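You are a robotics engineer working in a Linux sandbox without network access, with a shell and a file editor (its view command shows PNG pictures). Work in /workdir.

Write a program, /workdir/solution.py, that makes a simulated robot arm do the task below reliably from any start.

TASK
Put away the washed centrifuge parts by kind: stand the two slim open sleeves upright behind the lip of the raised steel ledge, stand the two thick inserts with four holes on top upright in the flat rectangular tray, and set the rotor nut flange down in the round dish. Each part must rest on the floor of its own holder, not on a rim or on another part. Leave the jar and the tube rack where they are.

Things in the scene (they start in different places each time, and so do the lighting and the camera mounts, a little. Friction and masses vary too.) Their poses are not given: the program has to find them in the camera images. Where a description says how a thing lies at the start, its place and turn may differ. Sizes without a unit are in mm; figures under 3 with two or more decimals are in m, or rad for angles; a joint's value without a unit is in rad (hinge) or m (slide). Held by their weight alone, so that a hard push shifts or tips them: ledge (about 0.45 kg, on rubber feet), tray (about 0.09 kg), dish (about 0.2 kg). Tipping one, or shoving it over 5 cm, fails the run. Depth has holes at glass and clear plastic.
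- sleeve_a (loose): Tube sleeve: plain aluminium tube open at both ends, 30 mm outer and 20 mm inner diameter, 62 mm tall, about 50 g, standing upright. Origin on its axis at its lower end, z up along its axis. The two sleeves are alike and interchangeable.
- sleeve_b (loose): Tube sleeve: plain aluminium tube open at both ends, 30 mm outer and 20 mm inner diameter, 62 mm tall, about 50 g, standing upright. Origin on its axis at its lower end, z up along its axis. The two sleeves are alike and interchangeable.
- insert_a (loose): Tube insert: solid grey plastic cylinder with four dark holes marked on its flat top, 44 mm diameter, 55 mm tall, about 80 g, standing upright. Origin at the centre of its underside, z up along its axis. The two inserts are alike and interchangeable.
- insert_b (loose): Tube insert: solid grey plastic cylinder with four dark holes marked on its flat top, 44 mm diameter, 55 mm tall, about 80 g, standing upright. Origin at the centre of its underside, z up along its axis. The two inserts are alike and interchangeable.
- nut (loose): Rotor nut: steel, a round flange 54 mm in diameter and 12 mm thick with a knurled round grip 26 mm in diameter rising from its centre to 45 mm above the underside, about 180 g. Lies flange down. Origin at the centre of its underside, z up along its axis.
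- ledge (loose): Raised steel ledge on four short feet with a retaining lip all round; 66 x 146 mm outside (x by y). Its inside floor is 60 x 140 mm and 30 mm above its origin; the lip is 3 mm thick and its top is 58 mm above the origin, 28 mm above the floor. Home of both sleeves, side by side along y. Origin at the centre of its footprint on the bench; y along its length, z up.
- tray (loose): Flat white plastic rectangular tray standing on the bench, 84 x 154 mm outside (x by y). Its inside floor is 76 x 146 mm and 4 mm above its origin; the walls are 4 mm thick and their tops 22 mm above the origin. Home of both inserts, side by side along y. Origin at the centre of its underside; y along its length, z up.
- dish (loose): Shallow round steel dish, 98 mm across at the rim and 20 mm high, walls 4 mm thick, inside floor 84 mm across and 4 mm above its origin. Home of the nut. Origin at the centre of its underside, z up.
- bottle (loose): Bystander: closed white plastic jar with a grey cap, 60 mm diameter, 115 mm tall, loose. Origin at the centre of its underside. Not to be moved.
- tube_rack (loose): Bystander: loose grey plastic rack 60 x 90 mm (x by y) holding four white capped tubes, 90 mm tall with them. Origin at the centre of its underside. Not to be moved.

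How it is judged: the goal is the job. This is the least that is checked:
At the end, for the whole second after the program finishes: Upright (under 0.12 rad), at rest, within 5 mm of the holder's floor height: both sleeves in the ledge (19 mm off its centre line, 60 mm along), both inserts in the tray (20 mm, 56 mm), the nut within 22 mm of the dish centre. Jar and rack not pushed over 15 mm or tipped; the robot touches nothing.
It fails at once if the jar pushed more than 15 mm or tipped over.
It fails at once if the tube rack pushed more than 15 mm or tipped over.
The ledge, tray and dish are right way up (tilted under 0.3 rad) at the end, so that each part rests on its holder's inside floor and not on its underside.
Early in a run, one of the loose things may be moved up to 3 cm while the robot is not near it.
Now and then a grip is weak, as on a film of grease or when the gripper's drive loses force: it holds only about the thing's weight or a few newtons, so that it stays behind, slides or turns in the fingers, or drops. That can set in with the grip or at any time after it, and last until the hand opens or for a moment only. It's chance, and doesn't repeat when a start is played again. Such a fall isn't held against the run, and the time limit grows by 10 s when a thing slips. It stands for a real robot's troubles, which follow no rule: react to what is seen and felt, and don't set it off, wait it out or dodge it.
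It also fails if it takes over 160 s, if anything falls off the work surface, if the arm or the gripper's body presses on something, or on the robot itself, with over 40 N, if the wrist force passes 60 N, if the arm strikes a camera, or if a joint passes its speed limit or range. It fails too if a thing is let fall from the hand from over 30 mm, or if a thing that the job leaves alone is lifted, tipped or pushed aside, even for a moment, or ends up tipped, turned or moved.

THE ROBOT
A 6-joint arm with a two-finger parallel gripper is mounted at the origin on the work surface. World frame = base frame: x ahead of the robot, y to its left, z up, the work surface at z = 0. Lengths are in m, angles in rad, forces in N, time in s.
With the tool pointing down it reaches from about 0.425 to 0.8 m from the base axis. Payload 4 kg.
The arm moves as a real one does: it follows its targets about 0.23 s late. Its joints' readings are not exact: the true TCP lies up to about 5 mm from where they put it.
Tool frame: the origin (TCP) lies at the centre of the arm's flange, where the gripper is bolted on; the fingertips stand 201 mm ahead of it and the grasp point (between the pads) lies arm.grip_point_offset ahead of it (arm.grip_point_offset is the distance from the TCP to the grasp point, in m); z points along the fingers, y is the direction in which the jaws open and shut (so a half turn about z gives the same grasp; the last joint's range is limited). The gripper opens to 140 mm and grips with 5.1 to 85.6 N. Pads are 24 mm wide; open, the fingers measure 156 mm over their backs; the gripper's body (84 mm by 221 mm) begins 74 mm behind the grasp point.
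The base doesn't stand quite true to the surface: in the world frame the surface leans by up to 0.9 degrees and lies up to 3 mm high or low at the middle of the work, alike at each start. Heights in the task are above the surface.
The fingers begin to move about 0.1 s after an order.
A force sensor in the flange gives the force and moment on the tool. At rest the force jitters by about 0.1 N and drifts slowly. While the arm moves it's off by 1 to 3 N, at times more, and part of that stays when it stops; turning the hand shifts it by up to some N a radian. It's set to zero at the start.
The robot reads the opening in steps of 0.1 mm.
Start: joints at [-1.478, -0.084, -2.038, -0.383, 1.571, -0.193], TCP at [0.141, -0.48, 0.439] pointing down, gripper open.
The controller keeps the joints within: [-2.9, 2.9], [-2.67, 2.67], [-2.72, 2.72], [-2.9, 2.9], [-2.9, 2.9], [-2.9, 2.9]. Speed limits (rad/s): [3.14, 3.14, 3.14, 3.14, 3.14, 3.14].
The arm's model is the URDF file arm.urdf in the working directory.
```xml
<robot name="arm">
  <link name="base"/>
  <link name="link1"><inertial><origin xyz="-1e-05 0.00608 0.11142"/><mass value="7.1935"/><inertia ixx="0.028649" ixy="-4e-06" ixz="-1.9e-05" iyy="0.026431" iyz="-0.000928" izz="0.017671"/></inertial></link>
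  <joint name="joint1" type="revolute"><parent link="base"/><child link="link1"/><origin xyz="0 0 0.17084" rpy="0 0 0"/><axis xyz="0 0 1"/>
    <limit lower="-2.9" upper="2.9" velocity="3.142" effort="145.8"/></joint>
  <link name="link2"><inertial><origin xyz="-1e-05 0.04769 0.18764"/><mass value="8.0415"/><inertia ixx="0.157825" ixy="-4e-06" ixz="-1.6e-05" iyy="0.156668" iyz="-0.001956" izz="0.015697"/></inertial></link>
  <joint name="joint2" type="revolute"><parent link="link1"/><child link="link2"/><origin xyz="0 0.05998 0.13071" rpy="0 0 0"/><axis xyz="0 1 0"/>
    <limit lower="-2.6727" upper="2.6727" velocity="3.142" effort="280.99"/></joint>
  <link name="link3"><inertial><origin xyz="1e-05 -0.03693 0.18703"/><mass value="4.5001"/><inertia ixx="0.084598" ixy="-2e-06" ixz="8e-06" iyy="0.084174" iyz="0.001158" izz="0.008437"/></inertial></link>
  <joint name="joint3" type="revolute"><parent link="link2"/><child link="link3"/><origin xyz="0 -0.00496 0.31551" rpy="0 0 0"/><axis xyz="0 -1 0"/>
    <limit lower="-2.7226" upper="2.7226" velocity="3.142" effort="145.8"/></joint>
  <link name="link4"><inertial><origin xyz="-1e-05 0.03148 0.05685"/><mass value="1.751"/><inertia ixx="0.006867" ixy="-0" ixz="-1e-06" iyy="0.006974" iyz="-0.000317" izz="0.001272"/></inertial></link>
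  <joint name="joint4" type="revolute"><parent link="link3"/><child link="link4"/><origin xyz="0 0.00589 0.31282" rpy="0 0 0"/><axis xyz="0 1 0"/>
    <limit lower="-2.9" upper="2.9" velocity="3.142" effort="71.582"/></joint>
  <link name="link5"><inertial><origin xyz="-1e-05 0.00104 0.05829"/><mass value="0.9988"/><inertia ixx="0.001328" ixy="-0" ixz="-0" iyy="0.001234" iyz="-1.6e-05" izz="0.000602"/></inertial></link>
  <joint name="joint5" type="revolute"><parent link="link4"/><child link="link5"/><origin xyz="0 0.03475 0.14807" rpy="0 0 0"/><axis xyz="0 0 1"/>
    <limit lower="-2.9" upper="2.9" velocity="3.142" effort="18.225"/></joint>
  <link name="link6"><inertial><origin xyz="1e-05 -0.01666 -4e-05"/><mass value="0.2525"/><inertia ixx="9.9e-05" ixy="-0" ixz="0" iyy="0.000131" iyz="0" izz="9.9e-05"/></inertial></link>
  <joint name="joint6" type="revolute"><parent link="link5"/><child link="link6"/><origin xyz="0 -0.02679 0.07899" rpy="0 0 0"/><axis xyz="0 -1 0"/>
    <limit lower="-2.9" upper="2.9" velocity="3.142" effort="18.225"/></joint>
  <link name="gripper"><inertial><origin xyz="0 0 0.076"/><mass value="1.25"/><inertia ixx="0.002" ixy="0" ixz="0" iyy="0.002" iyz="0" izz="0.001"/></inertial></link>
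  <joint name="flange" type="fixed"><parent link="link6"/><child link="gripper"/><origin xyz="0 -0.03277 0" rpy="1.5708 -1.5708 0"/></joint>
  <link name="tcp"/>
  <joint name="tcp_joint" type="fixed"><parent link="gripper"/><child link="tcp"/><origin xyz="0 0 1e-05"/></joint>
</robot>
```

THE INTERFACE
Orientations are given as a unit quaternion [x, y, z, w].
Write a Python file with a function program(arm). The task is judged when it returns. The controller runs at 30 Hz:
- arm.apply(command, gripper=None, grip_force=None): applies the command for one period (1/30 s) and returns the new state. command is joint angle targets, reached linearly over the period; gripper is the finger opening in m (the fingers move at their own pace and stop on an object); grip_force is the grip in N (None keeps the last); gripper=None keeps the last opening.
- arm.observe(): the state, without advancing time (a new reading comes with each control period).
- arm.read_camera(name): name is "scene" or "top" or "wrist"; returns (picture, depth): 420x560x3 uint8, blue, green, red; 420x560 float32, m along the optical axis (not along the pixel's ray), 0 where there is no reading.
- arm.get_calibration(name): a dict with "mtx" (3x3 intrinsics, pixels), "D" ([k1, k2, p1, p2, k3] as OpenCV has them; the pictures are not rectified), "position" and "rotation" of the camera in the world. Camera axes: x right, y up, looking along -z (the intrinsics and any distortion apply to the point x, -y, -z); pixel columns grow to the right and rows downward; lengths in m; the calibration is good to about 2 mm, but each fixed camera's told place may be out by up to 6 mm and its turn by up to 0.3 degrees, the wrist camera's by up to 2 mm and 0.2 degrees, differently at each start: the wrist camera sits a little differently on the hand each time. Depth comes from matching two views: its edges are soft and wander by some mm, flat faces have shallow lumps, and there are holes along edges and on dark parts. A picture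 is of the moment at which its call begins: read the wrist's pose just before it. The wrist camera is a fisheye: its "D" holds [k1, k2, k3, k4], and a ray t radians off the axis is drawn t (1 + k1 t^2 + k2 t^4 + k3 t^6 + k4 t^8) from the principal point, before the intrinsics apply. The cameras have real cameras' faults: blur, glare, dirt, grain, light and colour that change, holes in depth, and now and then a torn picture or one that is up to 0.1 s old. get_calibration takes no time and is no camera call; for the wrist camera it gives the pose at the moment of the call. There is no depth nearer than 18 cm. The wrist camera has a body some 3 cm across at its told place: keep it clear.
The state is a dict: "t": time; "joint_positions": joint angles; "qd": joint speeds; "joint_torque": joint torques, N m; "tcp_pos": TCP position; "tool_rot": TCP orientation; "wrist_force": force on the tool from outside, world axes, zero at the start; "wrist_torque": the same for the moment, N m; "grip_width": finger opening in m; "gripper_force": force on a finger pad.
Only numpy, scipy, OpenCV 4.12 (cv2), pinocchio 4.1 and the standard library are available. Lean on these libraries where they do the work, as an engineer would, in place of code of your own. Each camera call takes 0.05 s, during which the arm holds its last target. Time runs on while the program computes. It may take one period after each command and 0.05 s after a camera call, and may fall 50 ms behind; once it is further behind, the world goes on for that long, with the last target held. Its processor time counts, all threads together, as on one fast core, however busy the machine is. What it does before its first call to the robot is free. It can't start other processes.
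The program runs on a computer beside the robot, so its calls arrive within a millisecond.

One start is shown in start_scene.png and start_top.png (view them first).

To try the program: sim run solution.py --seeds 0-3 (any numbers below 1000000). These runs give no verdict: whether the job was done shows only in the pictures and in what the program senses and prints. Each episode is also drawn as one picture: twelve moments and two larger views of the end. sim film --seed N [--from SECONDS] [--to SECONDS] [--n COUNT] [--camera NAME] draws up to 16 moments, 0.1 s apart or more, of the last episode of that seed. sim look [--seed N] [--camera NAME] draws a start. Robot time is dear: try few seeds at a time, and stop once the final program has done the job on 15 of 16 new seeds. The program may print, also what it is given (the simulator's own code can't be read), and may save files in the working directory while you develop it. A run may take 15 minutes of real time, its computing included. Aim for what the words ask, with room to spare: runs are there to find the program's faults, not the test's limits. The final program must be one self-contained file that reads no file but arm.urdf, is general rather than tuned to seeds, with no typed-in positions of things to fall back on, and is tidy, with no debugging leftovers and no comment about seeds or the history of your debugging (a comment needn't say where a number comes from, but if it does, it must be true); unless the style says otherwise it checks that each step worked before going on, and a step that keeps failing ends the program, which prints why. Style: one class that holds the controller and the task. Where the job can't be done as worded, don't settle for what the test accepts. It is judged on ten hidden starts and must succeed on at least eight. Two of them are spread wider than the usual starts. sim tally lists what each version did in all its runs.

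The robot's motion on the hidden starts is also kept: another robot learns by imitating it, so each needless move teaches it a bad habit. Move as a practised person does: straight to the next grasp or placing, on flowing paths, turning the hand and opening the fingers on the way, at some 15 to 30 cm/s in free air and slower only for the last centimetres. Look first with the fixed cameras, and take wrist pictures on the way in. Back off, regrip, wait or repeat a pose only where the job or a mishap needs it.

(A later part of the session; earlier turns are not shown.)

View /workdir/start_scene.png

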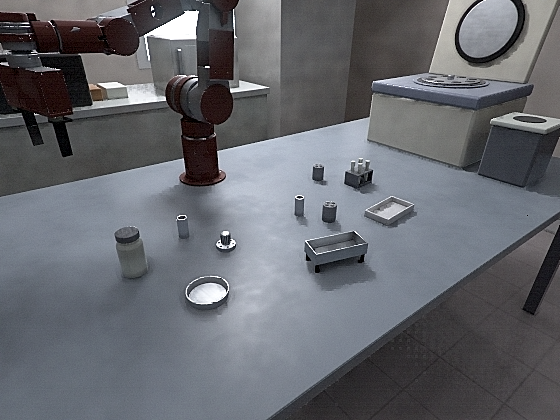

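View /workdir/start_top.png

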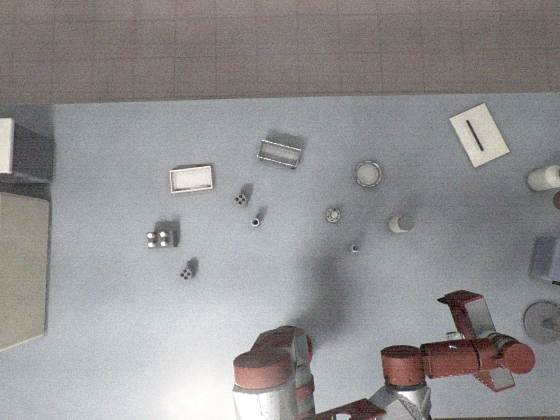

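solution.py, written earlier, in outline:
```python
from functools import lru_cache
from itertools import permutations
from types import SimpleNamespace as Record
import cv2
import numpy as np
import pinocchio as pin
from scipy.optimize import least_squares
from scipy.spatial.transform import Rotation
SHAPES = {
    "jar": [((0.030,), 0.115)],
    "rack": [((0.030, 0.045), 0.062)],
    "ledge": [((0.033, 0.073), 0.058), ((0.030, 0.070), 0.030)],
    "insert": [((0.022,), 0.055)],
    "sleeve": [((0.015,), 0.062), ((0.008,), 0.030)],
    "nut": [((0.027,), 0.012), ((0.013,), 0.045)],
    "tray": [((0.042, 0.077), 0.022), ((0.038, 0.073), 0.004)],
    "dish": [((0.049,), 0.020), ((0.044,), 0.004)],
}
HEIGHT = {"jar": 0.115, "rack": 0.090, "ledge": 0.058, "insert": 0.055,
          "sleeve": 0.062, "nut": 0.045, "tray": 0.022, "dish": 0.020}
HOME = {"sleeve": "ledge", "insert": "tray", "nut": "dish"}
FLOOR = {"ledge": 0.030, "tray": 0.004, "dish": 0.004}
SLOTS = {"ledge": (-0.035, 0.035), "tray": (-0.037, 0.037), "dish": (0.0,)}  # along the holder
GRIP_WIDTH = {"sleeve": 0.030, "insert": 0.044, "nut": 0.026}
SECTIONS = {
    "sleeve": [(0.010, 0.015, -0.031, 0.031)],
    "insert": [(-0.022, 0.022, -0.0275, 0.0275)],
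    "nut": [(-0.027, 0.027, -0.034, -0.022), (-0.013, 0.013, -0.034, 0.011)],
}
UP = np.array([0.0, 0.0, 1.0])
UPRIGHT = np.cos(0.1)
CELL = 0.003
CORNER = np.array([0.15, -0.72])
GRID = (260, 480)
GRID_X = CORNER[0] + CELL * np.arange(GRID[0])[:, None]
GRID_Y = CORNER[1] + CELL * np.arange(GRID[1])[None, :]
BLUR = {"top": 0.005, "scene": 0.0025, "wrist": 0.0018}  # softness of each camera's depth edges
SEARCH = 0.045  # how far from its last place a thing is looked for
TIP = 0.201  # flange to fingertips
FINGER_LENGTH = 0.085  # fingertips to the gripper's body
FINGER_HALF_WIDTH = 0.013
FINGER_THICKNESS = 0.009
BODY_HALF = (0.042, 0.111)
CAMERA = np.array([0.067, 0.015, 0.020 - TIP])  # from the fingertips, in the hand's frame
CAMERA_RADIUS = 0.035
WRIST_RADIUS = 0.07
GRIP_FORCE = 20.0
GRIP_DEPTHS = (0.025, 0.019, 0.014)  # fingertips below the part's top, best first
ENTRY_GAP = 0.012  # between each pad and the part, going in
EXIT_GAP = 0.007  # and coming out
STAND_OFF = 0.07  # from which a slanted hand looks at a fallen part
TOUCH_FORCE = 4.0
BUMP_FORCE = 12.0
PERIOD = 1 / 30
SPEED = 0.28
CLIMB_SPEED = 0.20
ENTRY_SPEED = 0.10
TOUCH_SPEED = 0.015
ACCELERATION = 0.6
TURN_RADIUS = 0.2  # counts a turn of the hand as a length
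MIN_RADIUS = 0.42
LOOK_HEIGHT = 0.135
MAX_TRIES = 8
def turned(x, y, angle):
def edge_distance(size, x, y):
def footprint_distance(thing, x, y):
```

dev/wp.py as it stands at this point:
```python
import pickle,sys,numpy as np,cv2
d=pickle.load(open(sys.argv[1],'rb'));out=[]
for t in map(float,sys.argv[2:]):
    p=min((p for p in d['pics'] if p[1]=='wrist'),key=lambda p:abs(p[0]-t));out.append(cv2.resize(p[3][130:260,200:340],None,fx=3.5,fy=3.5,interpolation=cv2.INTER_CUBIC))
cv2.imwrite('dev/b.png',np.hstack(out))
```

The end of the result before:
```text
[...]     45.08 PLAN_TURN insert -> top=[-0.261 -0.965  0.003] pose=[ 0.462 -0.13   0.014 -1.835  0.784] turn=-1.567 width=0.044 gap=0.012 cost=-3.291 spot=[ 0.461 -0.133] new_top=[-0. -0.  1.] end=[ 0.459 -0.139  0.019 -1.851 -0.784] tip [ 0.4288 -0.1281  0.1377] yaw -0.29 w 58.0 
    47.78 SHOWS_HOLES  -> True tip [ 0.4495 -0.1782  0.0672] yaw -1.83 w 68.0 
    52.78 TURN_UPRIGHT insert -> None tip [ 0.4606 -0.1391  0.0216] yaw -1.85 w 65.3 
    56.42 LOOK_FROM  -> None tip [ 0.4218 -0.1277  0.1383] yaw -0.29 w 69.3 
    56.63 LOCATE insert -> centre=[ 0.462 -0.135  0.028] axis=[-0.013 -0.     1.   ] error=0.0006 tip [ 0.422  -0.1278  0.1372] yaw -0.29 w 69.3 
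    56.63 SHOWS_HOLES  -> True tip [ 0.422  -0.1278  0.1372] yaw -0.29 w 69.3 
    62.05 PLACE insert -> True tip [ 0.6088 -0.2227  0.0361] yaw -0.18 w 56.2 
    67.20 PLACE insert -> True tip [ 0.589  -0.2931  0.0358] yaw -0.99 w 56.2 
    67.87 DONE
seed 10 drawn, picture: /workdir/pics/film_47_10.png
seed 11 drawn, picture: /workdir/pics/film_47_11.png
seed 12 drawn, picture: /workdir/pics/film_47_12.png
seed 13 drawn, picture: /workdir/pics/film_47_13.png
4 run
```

```bash
cd /workdir; sed -i 's/p\[3\]\[130:260/p[3][70:200/' dev/wp.py; python3 dev/wp.py data/run_137799.pkl 24.2 24.35 46.3; cp dev/b.png dev/c.png; python3 dev/wp.py data/run_85066.pkl 47.7 ; python3 - <<'E'
import cv2,numpy as np
cv2.imwrite('/workdir/dev/b.png',np.hstack([cv2.imread('/workdir/dev/c.png'),cv2.imread('/workdir/dev/b.png')]))
import sys;sys.path.insert(0,'/workdir')
from solution import *
P=PartSorter.__new__(PartSorter);P.model=pin.buildModelFromUrdf('arm.urdf');P.data=P.model.createData();P.tcp_frame=P.model.getFrameId('tcp')
for z in (.02,.135,.27):
  q=np.array([0,-.084,-2.04,-.38,1.57,-.19])
  for r in (.8,.78,.5,.42,.38,.34,.3,.26):
    j=P.solve(np.array([r,0,z,0,0]),q);print(z,r,None if j is None else j.round(2),P.data.oMi[4].translation.round(2))
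E
```

View /workdir/dev/b.png

View /workdir/pics/film_47_12.png

```text
0.02 0.8 [-0.12  1.17 -0.89 -0.48  1.57 -0.12] [ 0.57 -0.01  0.28]
0.02 0.78 [-0.12  1.1  -1.03 -0.55  1.57 -0.12] [ 0.55 -0.01  0.28]
0.02 0.5 [-0.19  0.52 -2.27 -1.22  1.57 -0.19] [0.27 0.01 0.28]
0.02 0.42 [-0.23  0.42 -2.55 -1.4   1.57 -0.23] [0.19 0.02 0.28]
0.02 0.38 None [0.15 0.02 0.28]
0.02 0.34 None [0.11 0.03 0.28]
0.02 0.3 None [0.07 0.04 0.28]
0.02 0.26 None [0.04 0.05 0.28]
0.135 0.8 [-0.12  0.99 -0.83 -0.25  1.57 -0.12] [ 0.57 -0.01  0.4 ]
0.135 0.78 [-0.12  0.92 -0.98 -0.32  1.57 -0.12] [ 0.55 -0.01  0.4 ]
0.135 0.5 [-0.19  0.13 -2.22 -0.78  1.57 -0.19] [0.27 0.01 0.4 ]
0.135 0.42 [-0.23 -0.13 -2.48 -0.77  1.57 -0.23] [0.19 0.02 0.4 ]
0.135 0.38 [-0.25 -0.3  -2.6  -0.72  1.57 -0.25] [0.15 0.02 0.4 ]
0.135 0.34 None [0.11 0.03 0.4 ]
0.135 0.3 None [0.07 0.04 0.4 ]
0.135 0.26 None [0.04 0.05 0.4 ]
0.27 0.8 [-0.12  0.96 -0.46  0.15  1.57 -0.12] [ 0.57 -0.01  0.53]
0.27 0.78 [-0.12  0.84 -0.67  0.06  1.57 -0.12] [ 0.55 -0.01  0.53]
0.27 0.5 [-0.19 -0.12 -1.96 -0.27  1.57 -0.19] [0.27 0.01 0.53]
0.27 0.42 [-0.23 -0.41 -2.17 -0.2   1.57 -0.23] [0.19 0.02 0.53]
0.27 0.38 [-0.25 -0.57 -2.26 -0.12  1.57 -0.25] [0.15 0.02 0.53]
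0.27 0.34 [-0.29 -0.74 -2.32 -0.01  1.57 -0.29] [0.11 0.03 0.53]
0.27 0.3 [-0.32 -0.93 -2.37  0.13  1.57 -0.32] [0.07 0.04 0.53]
0.27 0.26 [-0.38 -1.12 -2.39  0.3   1.57 -0.38] [0.04 0.05 0.53]
```

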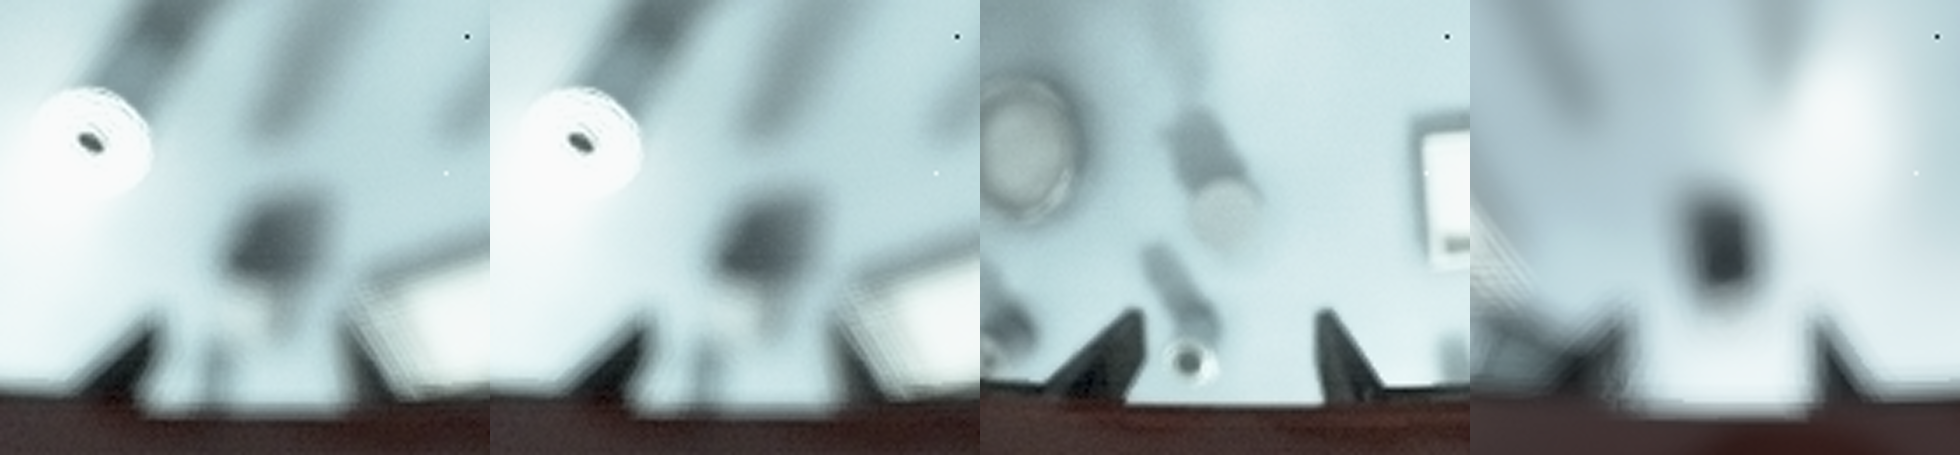

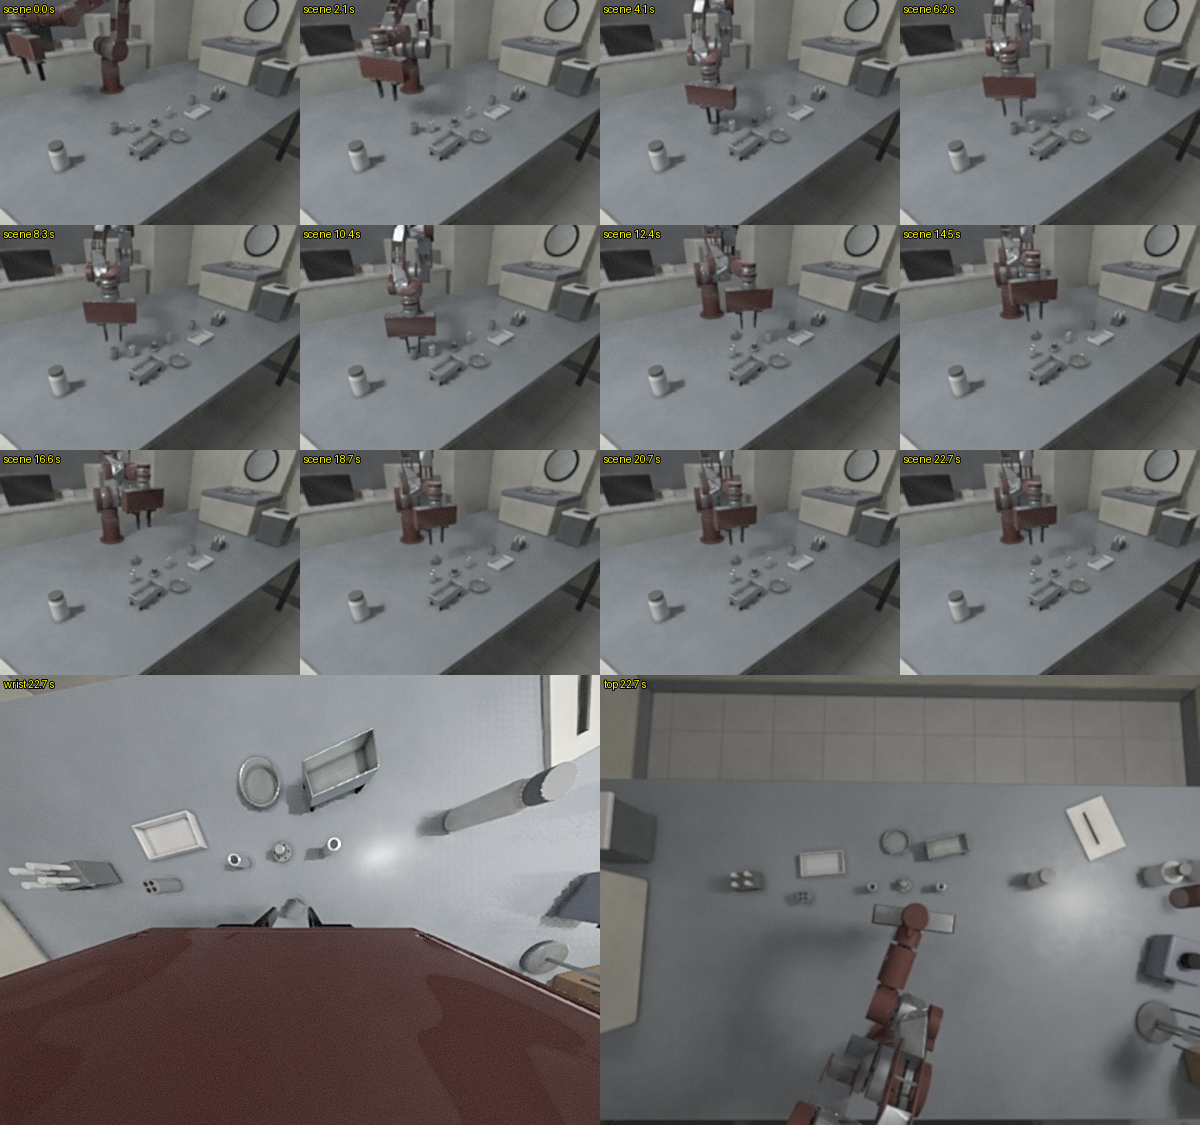

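```bash
cd /workdir; python3 - <<'E'
import pickle,numpy as np,cv2
d=pickle.load(open('data/run_137799.pkl','rb'));o=[]
for p in d['pics']:
    if p[1]=='wrist':
        g=p[3][170:200,200:360].mean(2);l=min(d['log'],key=lambda l:abs(l[0]['t']-p[0]))
        print(round(p[0],2),l[1].round(2),'camz %.2f'%p[2]['position'][2],'edge',np.abs(np.diff(g,axis=0)).max(0).mean().round(1),'qd',np.abs(l[0]['qd']).max().round(3))
for t in (24.2,21.5,37.3):
    p=min((p for p in d['pics'] if p[1]=='wrist'),key=lambda p:abs(p[0]-t));o.append(p[3])
cv2.imwrite('dev/b.png',np.hstack(o))
E
```

View /workdir/dev/b.png

```text
1.09 [ 0.21 -0.43  0.2  -1.19  0.  ] camz 0.40 edge 71.3 qd 0.405
1.61 [ 0.33 -0.34  0.14 -1.03  0.  ] camz 0.35 edge 67.3 qd 0.59
1.96 [ 0.37 -0.32  0.1  -0.98  0.  ] camz 0.31 edge 58.7 qd 0.476
4.91 [ 0.43 -0.14  0.15 -0.79  0.  ] camz 0.33 edge 60.6 qd 0.006
5.11 [ 0.43 -0.14  0.15 -0.79  0.  ] camz 0.33 edge 60.8 qd 0.002
7.14 [ 0.49 -0.26  0.06 -0.3   0.79] camz 0.15 edge 29.1 qd 0.069
15.62 [ 0.42 -0.23  0.14 -0.49  0.  ] camz 0.32 edge 68.9 qd 0.088
15.78 [ 0.42 -0.23  0.14 -0.49  0.  ] camz 0.32 edge 68.9 qd 0.021
16.62 [ 0.44 -0.13  0.1  -0.37  0.  ] camz 0.31 edge 68.3 qd 0.438
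18.53 [ 0.5  -0.2   0.13 -0.38  0.  ] camz 0.27 edge 55.1 qd 0.852
19.68 [ 0.57 -0.28  0.14 -0.39  0.  ] camz 0.31 edge 67.4 qd 0.017
21.45 [ 0.49 -0.16  0.14 -0.32  0.  ] camz 0.32 edge 70.1 qd 0.053
21.6 [ 0.49 -0.16  0.14 -0.32  0.  ] camz 0.32 edge 71.2 qd 0.012
24.18 [ 0.55 -0.15  0.07  1.08  0.63] camz 0.18 edge 33.8 qd 0.033
28.04 [ 0.51 -0.14  0.14 -0.27  0.  ] camz 0.32 edge 70.0 qd 0.02
28.19 [ 0.51 -0.14  0.14 -0.27  0.  ] camz 0.32 edge 68.4 qd 0.007
29.43 [ 0.53 -0.18  0.08 -0.46  0.  ] camz 0.26 edge 60.3 qd 0.062
34.45 [ 0.59 -0.13  0.14 -0.21  0.  ] camz 0.31 edge 63.4 qd 0.029
34.6 [ 0.59 -0.13  0.14 -0.21  0.  ] camz 0.31 edge 62.1 qd 0.007
37.37 [ 0.58 -0.17  0.07 -1.84  0.78] camz 0.15 edge 19.2 qd 0.027
46.12 [ 0.59 -0.09  0.14 -0.15  0.  ] camz 0.32 edge 63.8 qd 0.066
46.32 [ 0.59 -0.09  0.14 -0.15  0.  ] camz 0.32 edge 64.8 qd 0.009
49.04 [ 0.66 -0.06  0.07  0.91  0.79] camz 0.15 edge 38.0 qd 0.021
57.39 [ 0.6  -0.08  0.14 -0.13  0.  ] camz 0.32 edge 63.8 qd 0.068
57.54 [ 0.6  -0.08  0.14 -0.13  0.  ] camz 0.32 edge 63.4 qd 0.016
59.91 [ 0.66 -0.07  0.07  0.87  0.64] camz 0.18 edge 37.9 qd 0.015
68.26 [ 0.64 -0.08  0.14 -0.13  0.  ] camz 0.32 edge 62.9 qd 0.068
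68.47 [ 0.64 -0.08  0.14 -0.13  0.  ] camz 0.32 edge 63.3 qd 0.009
68.95 [ 0.67 -0.1   0.11 -0.14  0.  ] camz 0.31 edge 61.3 qd 0.395
71.8 [ 0.66 -0.13  0.14 -0.17  0.  ] camz 0.31 edge 67.7 qd 0.063
72.02 [ 0.66 -0.13  0.14 -0.17  0.  ] camz 0.32 edge 68.8 qd 0.007
72.41 [ 0.67 -0.11  0.12 -0.15  0.  ] camz 0.32 edge 67.0 qd 0.123
74.72 [ 0.63 -0.29  0.11 -0.29  0.  ] camz 0.29 edge 69.6 qd 0.393
75.08 [ 0.62 -0.33  0.1  -0.32  0.  ] camz 0.29 edge 62.7 qd 0.221
76.89 [ 0.6  -0.32  0.11 -0.34  0.  ] camz 0.26 edge 53.1 qd 0.486
77.31 [ 0.5  -0.27  0.11 -0.39  0.  ] camz 0.30 edge 56.8 qd 1.094
77.66 [ 0.46 -0.25  0.11 -0.41  0.  ] camz 0.30 edge 60.2 qd 0.591
80.78 [ 0.56  0.15  0.15 -0.08  0.  ] camz 0.33 edge 76.8 qd 0.493
81.22 [0.59 0.27 0.15 0.01 0.  ] camz 0.33 edge 64.0 qd 0.633
81.58 [0.6  0.31 0.14 0.05 0.  ] camz 0.32 edge 59.8 qd 0.448
83.39 [0.58 0.32 0.12 0.08 0.  ] camz 0.29 edge 56.8 qd 0.359
83.94 [0.43 0.32 0.12 0.28 0.  ] camz 0.31 edge 56.3 qd 0.848
84.33 [0.39 0.32 0.09 0.34 0.  ] camz 0.30 edge 54.2 qd 0.469
87.81 [0.53 0.2  0.15 0.3  0.  ] camz 0.33 edge 68.1 qd 0.004
89.11 [0.44 0.22 0.13 0.46 0.  ] camz 0.32 edge 63.9 qd 0.107
89.33 [0.44 0.22 0.13 0.46 0.  ] camz 0.32 edge 65.5 qd 0.016
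92.62 [0.35 0.29 0.06 2.67 0.79] camz 0.14 edge 28.1 qd 0.023
101.5 [0.37 0.23 0.13 0.56 0.  ] camz 0.32 edge 55.3 qd 0.041
101.71 [0.37 0.23 0.13 0.56 0.  ] camz 0.32 edge 55.9 qd 0.008
102.26 [0.42 0.25 0.09 0.54 0.  ] camz 0.30 edge 53.8 qd 0.76
104.44 [0.56 0.15 0.11 0.43 0.  ] camz 0.29 edge 62.1 qd 0.581
104.92 [0.67 0.07 0.11 0.35 0.  ] camz 0.29 edge 61.6 qd 0.82
105.24 [0.7  0.05 0.09 0.33 0.  ] camz 0.29 edge 64.2 qd 0.534
107.06 [0.68 0.06 0.1  0.32 0.  ] camz 0.25 edge 57.7 qd 0.483
107.31 [0.61 0.08 0.1  0.28 0.  ] camz 0.28 edge 62.8 qd 0.924
107.69 [0.57 0.09 0.1  0.25 0.  ] camz 0.29 edge 60.9 qd 0.509
109.94 [ 0.59 -0.08  0.13  0.1   0.  ] camz 0.31 edge 68.4 qd 0.444
110.42 [ 0.61 -0.22  0.13 -0.01  0.  ] camz 0.31 edge 69.0 qd 0.442
110.78 [ 0.62 -0.26  0.1  -0.05  0.  ] camz 0.31 edge 65.2 qd 0.351
112.49 [ 0.61 -0.24  0.11 -0.05  0.  ] camz 0.26 edge 62.3 qd 0.458
113.04 [ 0.57 -0.09  0.11 -0.09  0.  ] camz 0.29 edge 64.8 qd 0.576
113.39 [ 0.55 -0.05  0.11 -0.1   0.  ] camz 0.30 edge 67.2 qd 0.245
115.88 [0.59 0.21 0.17 0.09 0.  ] camz 0.35 edge 72.4 qd 0.451
116.36 [0.61 0.34 0.17 0.18 0.  ] camz 0.35 edge 62.7 qd 0.678
116.67 [0.61 0.38 0.15 0.21 0.  ] camz 0.34 edge 54.2 qd 0.448
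118.59 [0.62 0.38 0.13 0.21 0.  ] camz 0.30 edge 52.5 qd 0.214
```

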